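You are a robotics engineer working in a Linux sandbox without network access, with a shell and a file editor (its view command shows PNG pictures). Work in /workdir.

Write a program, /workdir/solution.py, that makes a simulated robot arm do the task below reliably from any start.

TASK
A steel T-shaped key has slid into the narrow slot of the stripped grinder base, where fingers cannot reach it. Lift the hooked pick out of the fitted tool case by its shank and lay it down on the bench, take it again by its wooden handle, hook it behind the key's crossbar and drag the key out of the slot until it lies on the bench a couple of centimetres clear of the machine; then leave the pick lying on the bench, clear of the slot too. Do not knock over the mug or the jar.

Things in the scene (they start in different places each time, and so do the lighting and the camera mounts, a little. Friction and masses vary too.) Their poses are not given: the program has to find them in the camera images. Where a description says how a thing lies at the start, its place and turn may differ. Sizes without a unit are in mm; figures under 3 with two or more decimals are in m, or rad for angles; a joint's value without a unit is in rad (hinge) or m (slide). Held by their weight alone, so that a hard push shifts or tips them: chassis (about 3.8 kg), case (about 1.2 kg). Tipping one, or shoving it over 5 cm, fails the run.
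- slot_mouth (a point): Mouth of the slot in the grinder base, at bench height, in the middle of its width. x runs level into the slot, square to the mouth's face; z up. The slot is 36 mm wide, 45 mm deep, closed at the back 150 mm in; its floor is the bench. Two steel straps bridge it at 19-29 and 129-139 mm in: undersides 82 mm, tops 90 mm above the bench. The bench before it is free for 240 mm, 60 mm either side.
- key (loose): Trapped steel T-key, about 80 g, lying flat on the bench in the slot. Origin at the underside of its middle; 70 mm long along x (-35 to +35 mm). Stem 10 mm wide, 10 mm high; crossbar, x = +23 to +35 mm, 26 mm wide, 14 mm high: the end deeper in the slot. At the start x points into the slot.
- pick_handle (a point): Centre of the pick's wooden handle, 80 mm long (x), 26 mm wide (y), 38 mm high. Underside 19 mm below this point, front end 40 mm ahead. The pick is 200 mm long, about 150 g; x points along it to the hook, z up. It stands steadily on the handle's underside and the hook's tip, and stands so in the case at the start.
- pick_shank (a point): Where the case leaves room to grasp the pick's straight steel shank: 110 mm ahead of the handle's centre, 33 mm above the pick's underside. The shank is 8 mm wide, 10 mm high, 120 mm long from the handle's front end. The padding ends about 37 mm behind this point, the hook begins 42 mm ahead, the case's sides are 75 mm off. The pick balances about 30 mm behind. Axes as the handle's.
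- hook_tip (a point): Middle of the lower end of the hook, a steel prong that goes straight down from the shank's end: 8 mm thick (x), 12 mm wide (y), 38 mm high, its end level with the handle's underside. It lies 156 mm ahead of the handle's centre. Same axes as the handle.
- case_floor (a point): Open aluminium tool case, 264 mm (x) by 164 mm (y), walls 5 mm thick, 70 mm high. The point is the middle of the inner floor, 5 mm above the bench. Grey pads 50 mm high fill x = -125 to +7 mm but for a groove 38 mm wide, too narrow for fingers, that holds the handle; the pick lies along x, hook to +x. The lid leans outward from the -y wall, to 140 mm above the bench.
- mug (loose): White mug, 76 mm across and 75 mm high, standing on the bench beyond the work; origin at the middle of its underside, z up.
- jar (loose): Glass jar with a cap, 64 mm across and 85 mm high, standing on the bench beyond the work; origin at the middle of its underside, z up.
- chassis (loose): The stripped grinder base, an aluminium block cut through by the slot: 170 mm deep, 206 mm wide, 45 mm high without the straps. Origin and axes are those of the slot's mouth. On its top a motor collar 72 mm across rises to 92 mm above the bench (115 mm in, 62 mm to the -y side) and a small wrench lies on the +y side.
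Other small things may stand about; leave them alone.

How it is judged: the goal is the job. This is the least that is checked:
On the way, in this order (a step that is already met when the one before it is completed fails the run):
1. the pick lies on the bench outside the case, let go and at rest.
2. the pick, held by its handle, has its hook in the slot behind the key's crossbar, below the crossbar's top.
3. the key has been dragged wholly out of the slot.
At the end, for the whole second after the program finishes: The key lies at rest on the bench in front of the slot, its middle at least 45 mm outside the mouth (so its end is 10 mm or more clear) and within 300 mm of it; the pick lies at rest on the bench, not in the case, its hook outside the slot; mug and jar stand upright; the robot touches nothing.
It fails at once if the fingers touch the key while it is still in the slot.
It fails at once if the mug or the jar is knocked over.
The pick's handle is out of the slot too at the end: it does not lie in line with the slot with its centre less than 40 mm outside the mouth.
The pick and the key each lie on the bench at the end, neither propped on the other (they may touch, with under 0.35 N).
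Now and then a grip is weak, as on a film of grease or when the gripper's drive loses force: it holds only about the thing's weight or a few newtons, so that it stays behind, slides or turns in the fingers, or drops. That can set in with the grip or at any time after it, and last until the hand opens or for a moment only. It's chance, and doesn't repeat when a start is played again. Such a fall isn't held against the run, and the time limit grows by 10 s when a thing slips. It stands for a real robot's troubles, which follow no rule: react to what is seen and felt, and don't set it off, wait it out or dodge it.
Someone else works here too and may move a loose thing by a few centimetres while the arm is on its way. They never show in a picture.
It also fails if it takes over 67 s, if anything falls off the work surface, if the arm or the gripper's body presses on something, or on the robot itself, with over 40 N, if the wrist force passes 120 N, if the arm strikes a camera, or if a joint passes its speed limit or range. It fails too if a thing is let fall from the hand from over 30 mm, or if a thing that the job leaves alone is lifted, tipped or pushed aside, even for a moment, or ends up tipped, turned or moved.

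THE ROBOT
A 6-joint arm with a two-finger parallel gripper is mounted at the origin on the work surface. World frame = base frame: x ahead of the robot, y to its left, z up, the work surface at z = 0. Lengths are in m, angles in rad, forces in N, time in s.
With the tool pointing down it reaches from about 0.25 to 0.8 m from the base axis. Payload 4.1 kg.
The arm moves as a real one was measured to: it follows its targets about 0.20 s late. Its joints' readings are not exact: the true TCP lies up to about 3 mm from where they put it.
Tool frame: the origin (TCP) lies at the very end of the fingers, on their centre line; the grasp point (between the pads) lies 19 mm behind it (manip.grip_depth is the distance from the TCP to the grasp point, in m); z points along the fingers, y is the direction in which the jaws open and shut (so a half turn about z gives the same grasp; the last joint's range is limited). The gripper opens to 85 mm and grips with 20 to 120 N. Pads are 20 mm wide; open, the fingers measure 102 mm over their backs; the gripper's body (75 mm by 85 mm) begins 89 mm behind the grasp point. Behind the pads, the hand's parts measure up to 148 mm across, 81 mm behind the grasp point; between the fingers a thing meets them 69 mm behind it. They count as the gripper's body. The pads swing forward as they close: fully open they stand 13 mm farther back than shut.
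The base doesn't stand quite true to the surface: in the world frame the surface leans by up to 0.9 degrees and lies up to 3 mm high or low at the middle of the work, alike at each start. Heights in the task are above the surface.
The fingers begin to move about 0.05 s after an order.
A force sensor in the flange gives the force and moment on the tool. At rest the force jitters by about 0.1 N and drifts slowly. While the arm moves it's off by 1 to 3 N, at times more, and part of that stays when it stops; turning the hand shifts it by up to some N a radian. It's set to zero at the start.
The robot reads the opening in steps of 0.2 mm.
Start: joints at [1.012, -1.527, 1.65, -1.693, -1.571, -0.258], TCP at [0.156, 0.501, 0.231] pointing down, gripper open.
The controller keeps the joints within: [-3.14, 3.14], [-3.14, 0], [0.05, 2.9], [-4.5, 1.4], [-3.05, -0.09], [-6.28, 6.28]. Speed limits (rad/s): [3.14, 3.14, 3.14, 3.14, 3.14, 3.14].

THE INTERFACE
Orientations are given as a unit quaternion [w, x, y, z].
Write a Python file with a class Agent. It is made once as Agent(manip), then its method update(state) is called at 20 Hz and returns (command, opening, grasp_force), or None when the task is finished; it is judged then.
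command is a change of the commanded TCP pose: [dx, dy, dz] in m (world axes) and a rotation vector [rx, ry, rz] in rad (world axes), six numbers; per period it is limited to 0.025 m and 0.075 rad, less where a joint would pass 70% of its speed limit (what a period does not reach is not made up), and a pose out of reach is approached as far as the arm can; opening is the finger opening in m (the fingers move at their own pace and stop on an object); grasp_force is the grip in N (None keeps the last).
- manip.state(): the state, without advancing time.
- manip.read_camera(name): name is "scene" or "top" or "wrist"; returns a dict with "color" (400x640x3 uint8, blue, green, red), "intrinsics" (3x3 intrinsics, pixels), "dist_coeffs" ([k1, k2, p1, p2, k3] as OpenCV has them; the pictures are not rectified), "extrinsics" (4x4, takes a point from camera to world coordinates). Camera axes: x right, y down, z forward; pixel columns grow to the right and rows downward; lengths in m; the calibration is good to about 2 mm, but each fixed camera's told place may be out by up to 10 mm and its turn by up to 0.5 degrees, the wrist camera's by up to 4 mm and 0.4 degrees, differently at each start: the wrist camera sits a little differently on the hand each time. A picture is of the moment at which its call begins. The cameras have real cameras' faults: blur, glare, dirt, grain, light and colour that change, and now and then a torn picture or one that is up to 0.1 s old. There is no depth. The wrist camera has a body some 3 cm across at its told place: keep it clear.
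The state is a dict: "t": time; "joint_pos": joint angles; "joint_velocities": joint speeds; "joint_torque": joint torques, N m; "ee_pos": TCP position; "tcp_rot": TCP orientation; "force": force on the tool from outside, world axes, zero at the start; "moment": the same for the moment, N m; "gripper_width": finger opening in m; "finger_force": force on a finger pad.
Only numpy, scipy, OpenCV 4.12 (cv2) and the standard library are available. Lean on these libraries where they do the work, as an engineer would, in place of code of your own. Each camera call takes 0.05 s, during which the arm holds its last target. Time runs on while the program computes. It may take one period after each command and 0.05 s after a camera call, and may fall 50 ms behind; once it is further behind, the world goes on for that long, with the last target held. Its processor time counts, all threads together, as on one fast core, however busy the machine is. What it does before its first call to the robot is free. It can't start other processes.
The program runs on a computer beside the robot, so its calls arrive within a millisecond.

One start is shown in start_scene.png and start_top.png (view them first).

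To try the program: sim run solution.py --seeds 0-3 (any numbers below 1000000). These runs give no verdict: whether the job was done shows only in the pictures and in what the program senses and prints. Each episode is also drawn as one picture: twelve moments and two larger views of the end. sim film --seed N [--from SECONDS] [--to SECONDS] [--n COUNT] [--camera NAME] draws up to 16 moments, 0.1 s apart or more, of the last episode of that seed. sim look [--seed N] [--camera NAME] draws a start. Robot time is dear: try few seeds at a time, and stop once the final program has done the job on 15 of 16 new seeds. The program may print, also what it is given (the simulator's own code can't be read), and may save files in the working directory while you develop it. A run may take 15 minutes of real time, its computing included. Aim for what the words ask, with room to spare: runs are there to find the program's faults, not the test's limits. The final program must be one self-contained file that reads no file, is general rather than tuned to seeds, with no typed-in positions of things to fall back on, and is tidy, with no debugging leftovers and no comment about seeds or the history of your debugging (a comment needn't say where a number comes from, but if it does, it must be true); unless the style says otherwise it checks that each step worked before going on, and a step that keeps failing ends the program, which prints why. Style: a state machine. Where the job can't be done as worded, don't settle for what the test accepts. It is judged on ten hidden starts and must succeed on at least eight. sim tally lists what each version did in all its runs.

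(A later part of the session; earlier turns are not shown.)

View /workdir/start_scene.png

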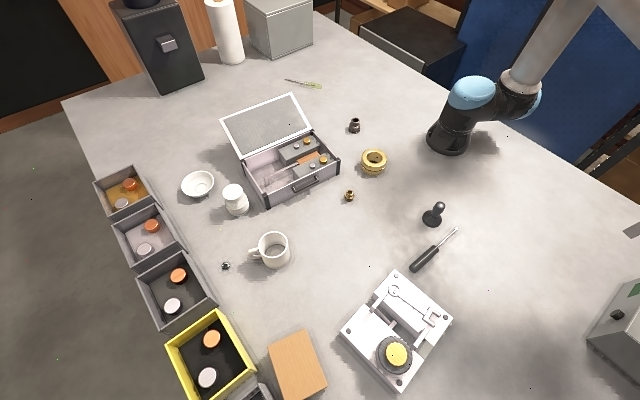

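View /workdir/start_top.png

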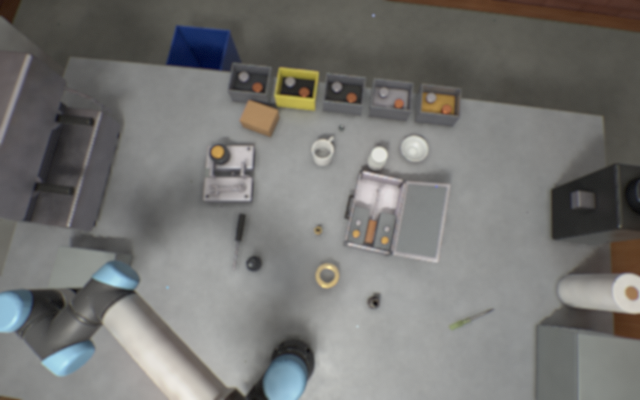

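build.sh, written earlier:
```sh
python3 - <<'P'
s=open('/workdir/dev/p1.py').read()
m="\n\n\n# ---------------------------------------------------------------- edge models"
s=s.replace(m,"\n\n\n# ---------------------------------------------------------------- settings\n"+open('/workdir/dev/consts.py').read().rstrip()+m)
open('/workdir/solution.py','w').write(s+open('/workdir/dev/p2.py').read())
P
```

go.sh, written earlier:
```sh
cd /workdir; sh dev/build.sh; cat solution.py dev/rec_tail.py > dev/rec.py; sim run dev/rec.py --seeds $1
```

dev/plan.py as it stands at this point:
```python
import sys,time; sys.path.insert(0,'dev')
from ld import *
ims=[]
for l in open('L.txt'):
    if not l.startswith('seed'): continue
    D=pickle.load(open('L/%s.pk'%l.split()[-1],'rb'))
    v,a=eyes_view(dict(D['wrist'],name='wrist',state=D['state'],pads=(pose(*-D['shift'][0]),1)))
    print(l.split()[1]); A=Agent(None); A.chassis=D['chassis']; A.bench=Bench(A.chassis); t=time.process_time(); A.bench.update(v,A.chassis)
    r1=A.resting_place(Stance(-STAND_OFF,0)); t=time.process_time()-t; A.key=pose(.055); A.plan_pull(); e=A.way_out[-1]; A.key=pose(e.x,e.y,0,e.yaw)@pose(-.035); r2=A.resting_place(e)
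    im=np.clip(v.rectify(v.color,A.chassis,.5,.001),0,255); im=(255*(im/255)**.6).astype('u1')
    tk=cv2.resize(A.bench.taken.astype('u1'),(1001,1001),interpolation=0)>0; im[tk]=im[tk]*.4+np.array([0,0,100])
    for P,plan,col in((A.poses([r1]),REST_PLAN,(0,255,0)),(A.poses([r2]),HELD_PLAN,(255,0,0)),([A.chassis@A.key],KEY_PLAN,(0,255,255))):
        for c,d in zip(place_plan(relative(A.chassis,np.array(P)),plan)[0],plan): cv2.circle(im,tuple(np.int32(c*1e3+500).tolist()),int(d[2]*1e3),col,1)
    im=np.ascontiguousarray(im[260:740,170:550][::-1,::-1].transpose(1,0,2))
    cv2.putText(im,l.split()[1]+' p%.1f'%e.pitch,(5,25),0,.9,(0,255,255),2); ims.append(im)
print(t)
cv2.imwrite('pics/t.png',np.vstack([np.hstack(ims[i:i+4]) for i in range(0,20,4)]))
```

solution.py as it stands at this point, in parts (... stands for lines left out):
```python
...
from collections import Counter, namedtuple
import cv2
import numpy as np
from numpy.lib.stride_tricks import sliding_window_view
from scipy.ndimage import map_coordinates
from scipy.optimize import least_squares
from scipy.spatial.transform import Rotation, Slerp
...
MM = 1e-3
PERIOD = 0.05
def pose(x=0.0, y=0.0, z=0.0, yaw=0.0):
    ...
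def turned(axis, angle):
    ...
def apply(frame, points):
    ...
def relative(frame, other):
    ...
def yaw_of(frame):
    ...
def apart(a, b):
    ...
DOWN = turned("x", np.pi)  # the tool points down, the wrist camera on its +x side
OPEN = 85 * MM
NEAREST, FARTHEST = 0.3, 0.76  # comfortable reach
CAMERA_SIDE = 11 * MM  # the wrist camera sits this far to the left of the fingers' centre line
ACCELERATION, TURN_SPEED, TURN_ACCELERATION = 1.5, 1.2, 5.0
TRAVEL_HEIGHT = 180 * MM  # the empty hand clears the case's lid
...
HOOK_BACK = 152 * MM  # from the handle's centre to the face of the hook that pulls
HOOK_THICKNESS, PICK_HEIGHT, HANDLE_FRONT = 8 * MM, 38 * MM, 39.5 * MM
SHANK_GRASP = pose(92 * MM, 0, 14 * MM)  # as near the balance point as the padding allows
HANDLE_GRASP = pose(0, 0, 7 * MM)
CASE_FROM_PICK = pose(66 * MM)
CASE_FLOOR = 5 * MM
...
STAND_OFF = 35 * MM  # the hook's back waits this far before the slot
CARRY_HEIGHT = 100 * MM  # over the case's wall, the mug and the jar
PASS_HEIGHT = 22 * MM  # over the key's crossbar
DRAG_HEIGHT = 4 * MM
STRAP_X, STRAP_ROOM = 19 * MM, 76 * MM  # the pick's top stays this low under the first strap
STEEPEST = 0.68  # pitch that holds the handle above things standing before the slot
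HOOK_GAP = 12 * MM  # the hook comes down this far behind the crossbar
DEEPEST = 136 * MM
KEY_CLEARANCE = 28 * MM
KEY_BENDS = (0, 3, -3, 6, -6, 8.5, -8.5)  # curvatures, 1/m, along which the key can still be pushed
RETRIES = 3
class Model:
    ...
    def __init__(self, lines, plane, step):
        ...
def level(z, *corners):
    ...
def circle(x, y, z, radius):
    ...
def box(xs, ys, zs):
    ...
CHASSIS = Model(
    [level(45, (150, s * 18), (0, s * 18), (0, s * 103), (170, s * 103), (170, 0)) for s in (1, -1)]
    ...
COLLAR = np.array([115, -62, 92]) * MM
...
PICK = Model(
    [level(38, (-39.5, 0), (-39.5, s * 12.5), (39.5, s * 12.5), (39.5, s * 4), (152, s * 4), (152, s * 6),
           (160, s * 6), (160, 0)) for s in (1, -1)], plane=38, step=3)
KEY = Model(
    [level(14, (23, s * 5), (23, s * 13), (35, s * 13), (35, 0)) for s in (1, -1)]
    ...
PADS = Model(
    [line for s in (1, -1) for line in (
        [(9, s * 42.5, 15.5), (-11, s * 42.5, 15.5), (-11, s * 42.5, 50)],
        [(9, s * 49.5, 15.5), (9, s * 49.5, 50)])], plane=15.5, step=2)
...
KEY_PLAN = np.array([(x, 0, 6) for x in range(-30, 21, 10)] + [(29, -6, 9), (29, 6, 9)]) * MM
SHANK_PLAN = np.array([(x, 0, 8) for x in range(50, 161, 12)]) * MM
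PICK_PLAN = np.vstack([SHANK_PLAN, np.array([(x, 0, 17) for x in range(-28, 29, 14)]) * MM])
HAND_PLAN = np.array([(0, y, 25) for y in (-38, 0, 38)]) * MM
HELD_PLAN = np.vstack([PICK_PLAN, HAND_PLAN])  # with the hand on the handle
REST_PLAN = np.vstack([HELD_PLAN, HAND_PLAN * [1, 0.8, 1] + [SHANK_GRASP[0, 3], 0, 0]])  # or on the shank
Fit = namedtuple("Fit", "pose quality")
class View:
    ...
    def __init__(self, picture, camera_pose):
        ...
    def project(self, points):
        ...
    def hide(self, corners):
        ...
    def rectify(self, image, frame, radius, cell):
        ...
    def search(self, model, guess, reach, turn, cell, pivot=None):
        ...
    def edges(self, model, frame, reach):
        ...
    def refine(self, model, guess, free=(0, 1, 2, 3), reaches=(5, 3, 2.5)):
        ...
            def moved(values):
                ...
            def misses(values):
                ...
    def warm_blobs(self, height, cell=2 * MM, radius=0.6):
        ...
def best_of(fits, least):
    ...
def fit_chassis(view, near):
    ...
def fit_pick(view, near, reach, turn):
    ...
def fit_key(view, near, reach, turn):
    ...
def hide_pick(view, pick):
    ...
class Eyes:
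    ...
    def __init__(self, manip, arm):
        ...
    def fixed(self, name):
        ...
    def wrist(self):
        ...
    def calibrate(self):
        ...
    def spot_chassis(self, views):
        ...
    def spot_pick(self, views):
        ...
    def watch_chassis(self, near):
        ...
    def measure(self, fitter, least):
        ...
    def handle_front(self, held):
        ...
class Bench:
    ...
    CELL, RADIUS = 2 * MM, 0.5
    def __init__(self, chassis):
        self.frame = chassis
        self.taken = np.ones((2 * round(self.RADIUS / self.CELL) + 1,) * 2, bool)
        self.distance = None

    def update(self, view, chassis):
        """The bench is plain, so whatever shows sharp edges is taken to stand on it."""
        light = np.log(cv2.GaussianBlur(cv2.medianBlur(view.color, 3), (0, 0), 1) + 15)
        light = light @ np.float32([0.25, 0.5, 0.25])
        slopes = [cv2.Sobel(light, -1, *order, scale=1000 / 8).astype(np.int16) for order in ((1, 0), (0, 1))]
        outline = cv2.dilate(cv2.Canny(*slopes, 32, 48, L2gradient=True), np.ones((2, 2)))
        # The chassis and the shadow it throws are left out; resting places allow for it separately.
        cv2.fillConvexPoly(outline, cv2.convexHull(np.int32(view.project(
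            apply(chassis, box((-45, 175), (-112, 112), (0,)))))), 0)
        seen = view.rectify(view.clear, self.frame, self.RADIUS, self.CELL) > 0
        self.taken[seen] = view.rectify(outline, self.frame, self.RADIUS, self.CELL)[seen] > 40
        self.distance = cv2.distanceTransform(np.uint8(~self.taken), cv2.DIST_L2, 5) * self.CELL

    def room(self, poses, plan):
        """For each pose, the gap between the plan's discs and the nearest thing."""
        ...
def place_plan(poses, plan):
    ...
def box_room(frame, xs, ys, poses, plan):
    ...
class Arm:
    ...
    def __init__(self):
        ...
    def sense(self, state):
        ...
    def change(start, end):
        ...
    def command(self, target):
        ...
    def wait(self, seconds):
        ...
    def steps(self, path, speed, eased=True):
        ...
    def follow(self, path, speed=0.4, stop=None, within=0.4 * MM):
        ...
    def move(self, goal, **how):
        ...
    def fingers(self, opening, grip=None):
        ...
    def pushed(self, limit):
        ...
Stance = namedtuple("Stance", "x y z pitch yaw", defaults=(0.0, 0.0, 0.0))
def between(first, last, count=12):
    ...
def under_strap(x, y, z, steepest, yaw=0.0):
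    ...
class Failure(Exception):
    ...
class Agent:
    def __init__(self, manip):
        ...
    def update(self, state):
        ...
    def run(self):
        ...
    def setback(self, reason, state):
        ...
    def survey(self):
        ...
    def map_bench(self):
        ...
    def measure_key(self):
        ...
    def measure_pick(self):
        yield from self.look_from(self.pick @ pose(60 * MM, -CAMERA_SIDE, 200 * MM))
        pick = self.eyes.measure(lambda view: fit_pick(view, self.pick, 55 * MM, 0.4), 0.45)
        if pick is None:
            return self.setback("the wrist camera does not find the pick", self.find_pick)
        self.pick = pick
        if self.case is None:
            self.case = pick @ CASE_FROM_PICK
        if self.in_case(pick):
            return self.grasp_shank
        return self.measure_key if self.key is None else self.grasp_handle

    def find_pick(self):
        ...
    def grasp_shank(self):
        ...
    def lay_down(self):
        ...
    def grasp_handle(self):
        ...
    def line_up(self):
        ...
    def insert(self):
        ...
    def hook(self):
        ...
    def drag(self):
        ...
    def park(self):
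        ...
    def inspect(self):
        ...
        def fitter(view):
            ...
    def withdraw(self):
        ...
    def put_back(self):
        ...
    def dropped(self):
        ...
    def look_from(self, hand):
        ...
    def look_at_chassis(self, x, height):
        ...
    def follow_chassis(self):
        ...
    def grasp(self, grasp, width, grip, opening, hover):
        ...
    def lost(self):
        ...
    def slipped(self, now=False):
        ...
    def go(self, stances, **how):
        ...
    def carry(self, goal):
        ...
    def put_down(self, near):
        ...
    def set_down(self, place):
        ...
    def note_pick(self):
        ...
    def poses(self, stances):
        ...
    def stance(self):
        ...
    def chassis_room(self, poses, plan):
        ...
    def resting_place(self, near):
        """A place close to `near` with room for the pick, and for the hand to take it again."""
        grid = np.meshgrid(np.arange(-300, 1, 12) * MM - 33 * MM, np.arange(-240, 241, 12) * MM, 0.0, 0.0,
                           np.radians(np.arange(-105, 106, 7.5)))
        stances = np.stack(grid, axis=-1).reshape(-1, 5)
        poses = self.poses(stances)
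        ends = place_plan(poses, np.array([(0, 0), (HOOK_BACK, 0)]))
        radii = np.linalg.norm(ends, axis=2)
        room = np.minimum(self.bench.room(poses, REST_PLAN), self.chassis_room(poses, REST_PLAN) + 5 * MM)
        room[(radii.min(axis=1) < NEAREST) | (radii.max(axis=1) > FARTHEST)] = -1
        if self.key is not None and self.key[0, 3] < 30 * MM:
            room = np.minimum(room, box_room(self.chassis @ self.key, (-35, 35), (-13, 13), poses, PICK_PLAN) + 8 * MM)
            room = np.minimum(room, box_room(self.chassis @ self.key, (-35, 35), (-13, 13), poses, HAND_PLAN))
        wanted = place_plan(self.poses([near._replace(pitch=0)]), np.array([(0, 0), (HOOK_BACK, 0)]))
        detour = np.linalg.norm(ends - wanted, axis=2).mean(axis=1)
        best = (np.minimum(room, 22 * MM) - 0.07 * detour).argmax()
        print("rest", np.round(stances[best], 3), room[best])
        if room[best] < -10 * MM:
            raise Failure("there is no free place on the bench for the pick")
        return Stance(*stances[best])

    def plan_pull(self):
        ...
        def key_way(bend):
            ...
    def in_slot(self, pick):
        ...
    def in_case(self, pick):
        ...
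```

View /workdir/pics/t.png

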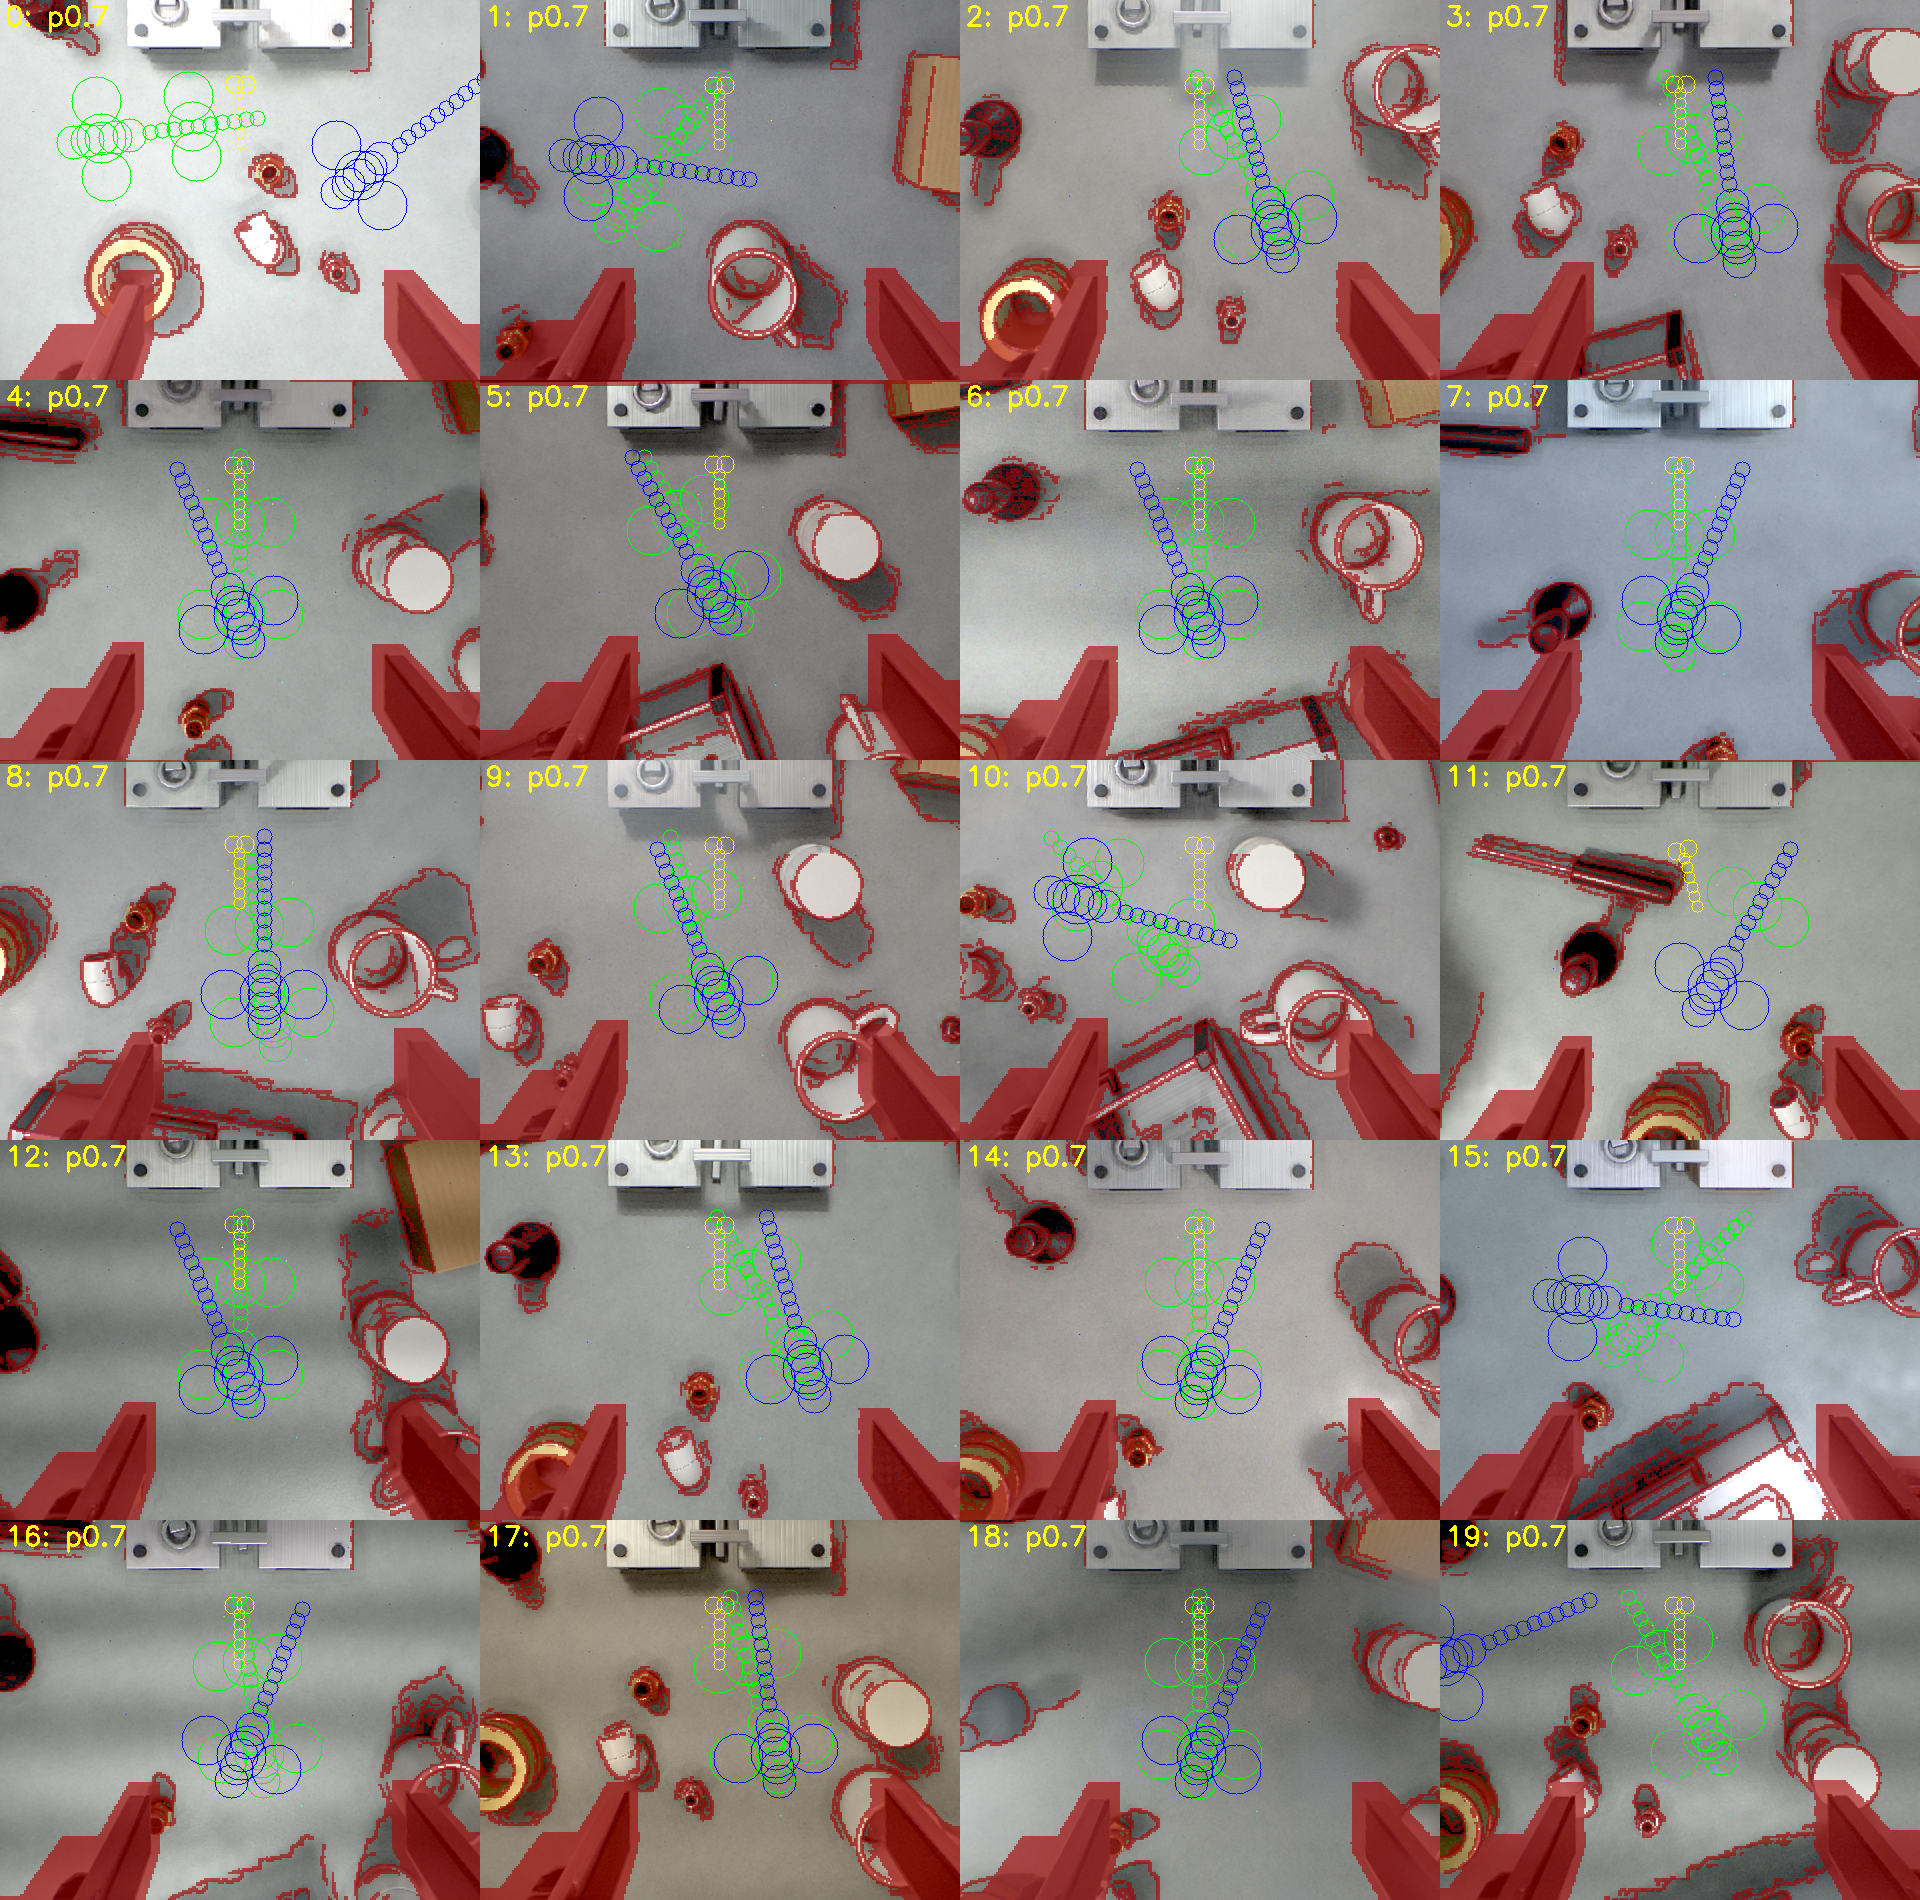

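```bash
cd /workdir; python3 - <<'E'
s=open('dev/p2.py').read()
a=s.index("        # The chassis and the shadow it throws"); b=s.index("        self.distance = cv2.dist")
s=s[:a]+'''        seen = view.rectify(view.clear, self.frame, self.RADIUS, self.CELL) > 0
        self.taken[seen] = view.rectify(outline, self.frame, self.RADIUS, self.CELL)[seen] > 40
        # The chassis and the shadow before it are left out; chassis_room allows for it separately.
        corners = apply(relative(self.frame, chassis), box((-45, 170), (-112, 112), (0,)))[:, :2]
        cv2.fillConvexPoly(self.taken, cv2.convexHull(np.int32((corners + self.RADIUS) / self.CELL)), 0)
'''+s[b:]
s=s.replace("+ 1,) * 2, bool)","+ 1,) * 2, np.uint8)").replace("np.uint8(~self.taken)","1 - self.taken").replace("32, 48, L2","28, 46, L2")
s=s.replace("""        room = np.minimum(self.bench.room(poses, REST_PLAN), self.chassis_room(poses, REST_PLAN) + 5 * MM)
""","""        plan = REST_PLAN if self.front is None else HELD_PLAN
        room = np.minimum(self.bench.room(poses, plan), self.chassis_room(poses, plan) + 5 * MM)
""").replace("np.minimum(room, 22 * MM) - 0.07 * detour","np.minimum(room, 20 * MM) - 0.09 * detour")
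s=s.replace("""        return self.measure_key if self.key is None else self.grasp_handle
""","""        if self.key is None:
            return self.measure_key
        view = self.eyes.wrist()  # the mug or the jar may have been moved since the bench was mapped
        view.hide(apply(pick, box((-80, 200), (-50, 50), (0, 38))))
        view.hide(apply(self.chassis @ self.key, box((-55, 55), (-30, 30), (0, 14))))
        self.bench.update(view, self.chassis)
        return self.grasp_handle
""")
open('dev/p2.py','w').write(s)
E
sh dev/build.sh; sed -i 's/precision=2/precision=3/' dev/ld.py; sed -i 's/A.key=pose(.055);/A.key=pose(.055); A.front=1;/' dev/plan.py; python3 dev/plan.py | paste - - - - | cut -f1,3; sh dev/go.sh 0,1,11
```

```text
0:	pull [0.015 0.004 0.03  0.007 0.047 0.022 0.057] 0 0.68 0.102 0.0
1:	pull [0.075 0.07  0.077 0.074 0.09  0.078 0.091] 0 0.68 0.102 0.0
2:	pull [-0.006 -0.006 -0.006  0.001 -0.004  0.002 -0.001] 8.5 0.68 0.102 0.0
3:	pull [ 0.017  0.02   0.011  0.025  0.002  0.028 -0.006] 0 0.68 0.102 0.0
4:	pull [0.099 0.082 0.099 0.062 0.096 0.046 0.09 ] 0 0.0 0.102 0.0
5:	pull [0.065 0.045 0.073 0.026 0.077 0.009 0.081] 0 0.0 0.102 0.0
6:	pull [0.096 0.075 0.099 0.057 0.088 0.038 0.067] 0 0.0 0.102 0.0
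7:	pull [0.099 0.099 0.086 0.096 0.076 0.09  0.074] 0 0.0 0.102 0.0
8:	pull [ 0.058  0.066  0.04   0.056  0.019  0.044 -0.002] 0 0.68 0.102 0.0
9:	pull [ 0.004 -0.002  0.005 -0.006  0.009 -0.007  0.013] -6 0.68 0.102 0.0
10:	pull [ 0.019  0.009  0.022 -0.004  0.026 -0.006  0.03 ] 0 0.68 0.102 0.0
11:	pull [-0.006 -0.003 -0.006  0.004 -0.006  0.005 -0.006] 8.5 0.68 0.102 0.0
12:	pull [0.088 0.074 0.092 0.054 0.095 0.032 0.093] 0 0.0 0.102 0.0
13:	pull [0.086 0.088 0.082 0.096 0.089 0.091 0.096] 0 0.68 0.102 0.0
14:	pull [0.099 0.099 0.099 0.09  0.085 0.068 0.064] 0 0.0 0.102 0.0
15:	pull [0.099 0.093 0.099 0.072 0.097 0.052 0.093] 0 0.68 0.102 0.0
16:	pull [0.099 0.099 0.099 0.096 0.097 0.09  0.092] 0 0.0 0.102 0.0
17:	pull [0.05  0.067 0.032 0.062 0.018 0.044 0.011] 0 0.68 0.102 0.0
18:	pull [0.099 0.099 0.099 0.096 0.08  0.088 0.065] 0 0.0 0.102 0.0
19:	pull [0.057 0.043 0.06  0.022 0.046 0.001 0.033] 0 0.0 0.102 0.0
0.3511272950000013	
seed 0: ran (38.56 s, 0.46 s of it while the program computed)
  peaks (forces smoothed over 0.04 s; joint_speed as a share of its limit): {'wrist_N': 26.68, 'joint_speed': 0.44}
  printed:
      0.0 s  survey
      0.1 s  map_bench
            m [0.91, 0.9] [459.5 93.1 1.2 | 72.2]
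      2.6 s  measure_pick
            m [0.62, 0.63] [367.9 -390.3 6.2 | -13.4]
      5.0 s  grasp_shank
            m [0.49, 0.49] [373.9 -391.4 6.2 | -13.6]
      7.8 s  lay_down
    rest [-0.069 -0.012  0.     0.    -1.44 ] 0.023000000417232512
    carry 0.1 0.0 [-0.069 -0.012  0.022  0.    -1.44 ]
    touch True 3.2950969691871914
     12.9 s  measure_key
            m [0.89, 0.88] [460.2 94.3 1.2 | 72.2]
            m [0.82, 0.82] [475.4 148.5 1.2 | 73.7]
     15.5 s  measure_pick
            m [0.66, 0.65] [297.0 51.7 1.2 | -10.4]
     17.8 s  grasp_handle
            m [0.57, 0.56] [296.8 51.7 1.2 | -10.6]
     20.8 s  line_up
    pull [0.018 0.007 0.033 0.009 0.05  0.022 0.06 ] 0 0.68 0.10354603465818259 0.0030052123149444405
    carry 0.022 0.68 [-0.035  0.003  0.022  0.68   0.   ]
     24.3 s  insert
     26.4 s  hook
     27.2 s  drag
     29.1 s  park
    rest [-0.045 -0.036  0.     0.     0.916] 0.021245092273196996
    carry 0.1 0.0 [-0.045 -0.036  0.022  0.     0.916]
    touch True -2.4869215912631875
     34.6 s  inspect
            m [0.91, 0.9] [459.7 93.2 1.3 | 72.2]
            m [0.7, 0.7] [564.0 -83.0 1.2 | 124.6]
            m [0.62, 0.63] [436.5 31.2 1.3 | 72.4]
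    Done: the key lies 31 mm clear of the machine.
    rec 301742 shift [-1.3 -1.2 0.6 | 0.0] 0.8333333333333334 key [-66.1 3.1 -0.0 | 0.2]
seed 1: ran (37.57 s, 0.52 s of it while the program computed)
  peaks (forces smoothed over 0.04 s; joint_speed as a share of its limit): {'wrist_N': 19.47, 'joint_speed': 0.64}
  printed:
      0.0 s  survey
      0.1 s  map_bench
            m [0.91, 0.88] [599.0 285.4 0.5 | 99.9]
      2.7 s  measure_pick
            m [0.76, 0.75] [457.1 -221.9 5.5 | -3.2]
      5.3 s  grasp_shank
            m [0.53, 0.53, 0.53] [457.6 -221.4 5.5 | -3.8]
      8.1 s  lay_down
    rest [-0.033 -0.024  0.     0.    -0.785] 0.02496899142861366
    carry 0.1 0.0 [-0.033 -0.024  0.022  0.    -0.785]
    touch True 3.0467243787130145
     13.2 s  measure_key
            m [0.89, 0.91] [599.0 286.4 0.1 | 100.1]
            m [0.75, 0.74] [590.8 333.2 0.1 | 99.6]
     15.3 s  measure_pick
            m [0.83, 0.83] [541.2 132.0 0.5 | 54.9]
     17.1 s  grasp_handle
            m [0.63, 0.63] [541.5 132.7 0.5 | 54.8]
     20.1 s  line_up
    pull [0.077 0.072 0.079 0.076 0.092 0.077 0.09 ] 0 0.68 0.09459970920260015 -0.0004800364777323832
    carry 0.022 0.68 [-0.035 -0.     0.022  0.68   0.   ]
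     23.0 s  insert
     25.1 s  hook
     25.9 s  drag
     27.7 s  park
    rest [-0.129 -0.084  0.     0.    -1.571] 0.020544195920228957
    carry 0.022 0.68 [-0.129 -0.084  0.022  0.    -1.571]
    touch True 0.7930092850254129
     33.1 s  inspect
            m [0.88, 0.88] [599.0 285.5 0.3 | 100.0]
            m [0.86, 0.86] [554.9 146.3 0.1 | 10.2]
            m [0.74, 0.74] [610.8 219.9 0.3 | 100.0]
    Done: the key lies 32 mm clear of the machine.
    rec 296065 shift [-0.7 2.6 0.4 | 0.0] 0.8425925925925926 key [-66.7 -0.2 -0.0 | 0.0]
seed 11: stopped at 67.00 s: out of time (67.0 s, 1.12 s of it while the program computed)
  peaks (forces smoothed over 0.04 s; joint_speed as a share of its limit): {'wrist_N': 30.77, 'joint_speed': 0.35}
  printed:
      0.0 s  survey
      0.1 s  map_bench
            m [0.88, 0.87] [411.2 220.3 0.8 | 72.6]
      2.4 s  measure_pick
            m [0.73, 0.73, 0.73] [415.7 -455.9 5.8 | 9.1]
      5.0 s  grasp_shank
            m [0.52, 0.51] [413.0 -454.8 5.8 | 9.6]
      7.9 s  lay_down
    rest [-0.069 -0.108  0.     0.    -0.654] 0.01975659504532814
    carry 0.1 0.0 [-0.069 -0.108  0.022  0.    -0.654]
    touch True 3.533399147257362
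     13.1 s  measure_key
            m [0.79, 0.82] [410.7 221.4 0.8 | 72.6]
            m [0.71, 0.71] [422.2 264.7 0.8 | 69.9]
     15.2 s  measure_pick
            m [0.8, 0.79] [369.2 32.6 0.8 | 35.2]
     16.8 s  grasp_handle
            m [0.58, 0.58] [370.3 34.3 0.8 | 34.9]
     19.9 s  line_up
    pull [-0.006 -0.004 -0.006  0.005 -0.006  0.008 -0.006] 8.5 0.68 0.09229022138731748 0.0002006355862641258
    carry 0.1 0.0 [-0.035  0.003  0.022  0.68   0.   ]
    front 0.0375
    front 0.03875
     23.3 s  insert
    front 0.0375
    front 0.038
    front 0.0385
    front 0.0375
    front 0.038
    front 0.03725
    front 0.0385
    front 0.03775
    front 0.0375
    front 0.03725
    front 0.0375
    front 0.037
    front 0.03875
    front 0.037
    front 0.037
    front 0.03725
    front 0.0405
    front 0.0375
    front 0.041
    front 0.043500000000000004
     26.2 s  setback: the pick slipped or was stopped on its way in
     26.2 s  withdraw
     27.8 s  put_back
    rest [-0.045 -0.06   0.     0.    -0.262] 0.02014419287443161
    carry 0.1 0.0 [-0.045 -0.06   0.022  0.    -0.262]
    touch True 0.4637591312561041
     32.2 s  measure_key
            m [0.77, 0.77] [410.5 221.5 0.7 | 72.5]
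            m [0.71, 0.71] [422.2 264.7 0.7 | 69.8]
     34.2 s  measure_pick
            m [0.84, 0.84] [375.1 31.2 0.8 | 58.1]
     35.7 s  grasp_handle
            m [0.62, 0.62] [374.7 32.0 0.8 | 58.2]
     38.8 s  line_up
    pull [-0.006 -0.004 -0.006  0.005 -0.006  0.008 -0.006] 8.5 0.68 0.09227875939121875 0.000171754669745909
    carry 0.1 0.0 [-0.035  0.003  0.022  0.68   0.   ]
    front 0.0375
    front 0.03825
     41.9 s  insert
    front 0.0375
    front 0.03775
    front 0.03825
     42.5 s  setback: the pick slipped or was stopped on its way in
     42.5 s  withdraw
     42.7 s  put_back
    rest [-0.033 -0.048  0.     0.    -0.131] 0.02018759250640869
    carry 0.1 0.0 [-0.033 -0.048  0.022  0.    -0.131]
    touch True 0.37760588479309276
     46.9 s  measure_key
            m [0.79, 0.77] [410.6 221.4 0.8 | 72.6]
            m [0.71, 0.71] [422.2 264.7 0.8 | 69.8]
     48.9 s  measure_pick
            m [0.85, 0.84] [384.0 36.9 0.7 | 65.2]
     50.3 s  grasp_handle
            m [0.63, 0.63] [383.4 37.8 0.7 | 65.3]
     53.5 s  line_up
    pull [-0.006 -0.004 -0.006  0.005 -0.006  0.008 -0.006] 8.5 0.68 0.09230842502083206 0.00016101858846086074
    carry 0.1 0.0 [-0.035  0.003  0.022  0.68   0.   ]
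    front 0.0375
    front 0.0385
     56.5 s  insert
    front 0.0375
    front 0.038
    front 0.03775
    front 0.037
    front 0.03725
    front 0.037
    front 0.03725
    front 0.0375
    front 0.0405
    front 0.0375
    front 0.0415
    front 0.04575
     59.0 s  setback: the pick slipped or was stopped on its way in
     59.0 s  withdraw
     60.5 s  put_back
    rest [-0.033 -0.048  0.     0.    -0.131] 0.02057519406080246
    carry 0.1 0.0 [-0.033 -0.048  0.022  0.    -0.131]
    touch True 0.3611653786722018
     64.7 s  measure_key
    rec 307464 shift [-2.9 -1.5 -1.5 | 0.0] 0.7870370370370371 key [44.7 1.9 0.0 | -2.8]
            m [0.78, 0.78] [410.5 221.7 0.8 | 72.5]
seed 0 drawn, picture: /workdir/pics/film_38_0.png
seed 1 drawn, picture: /workdir/pics/film_38_1.png
seed 11 drawn, picture: /workdir/pics/film_38_11.png
3 run
```

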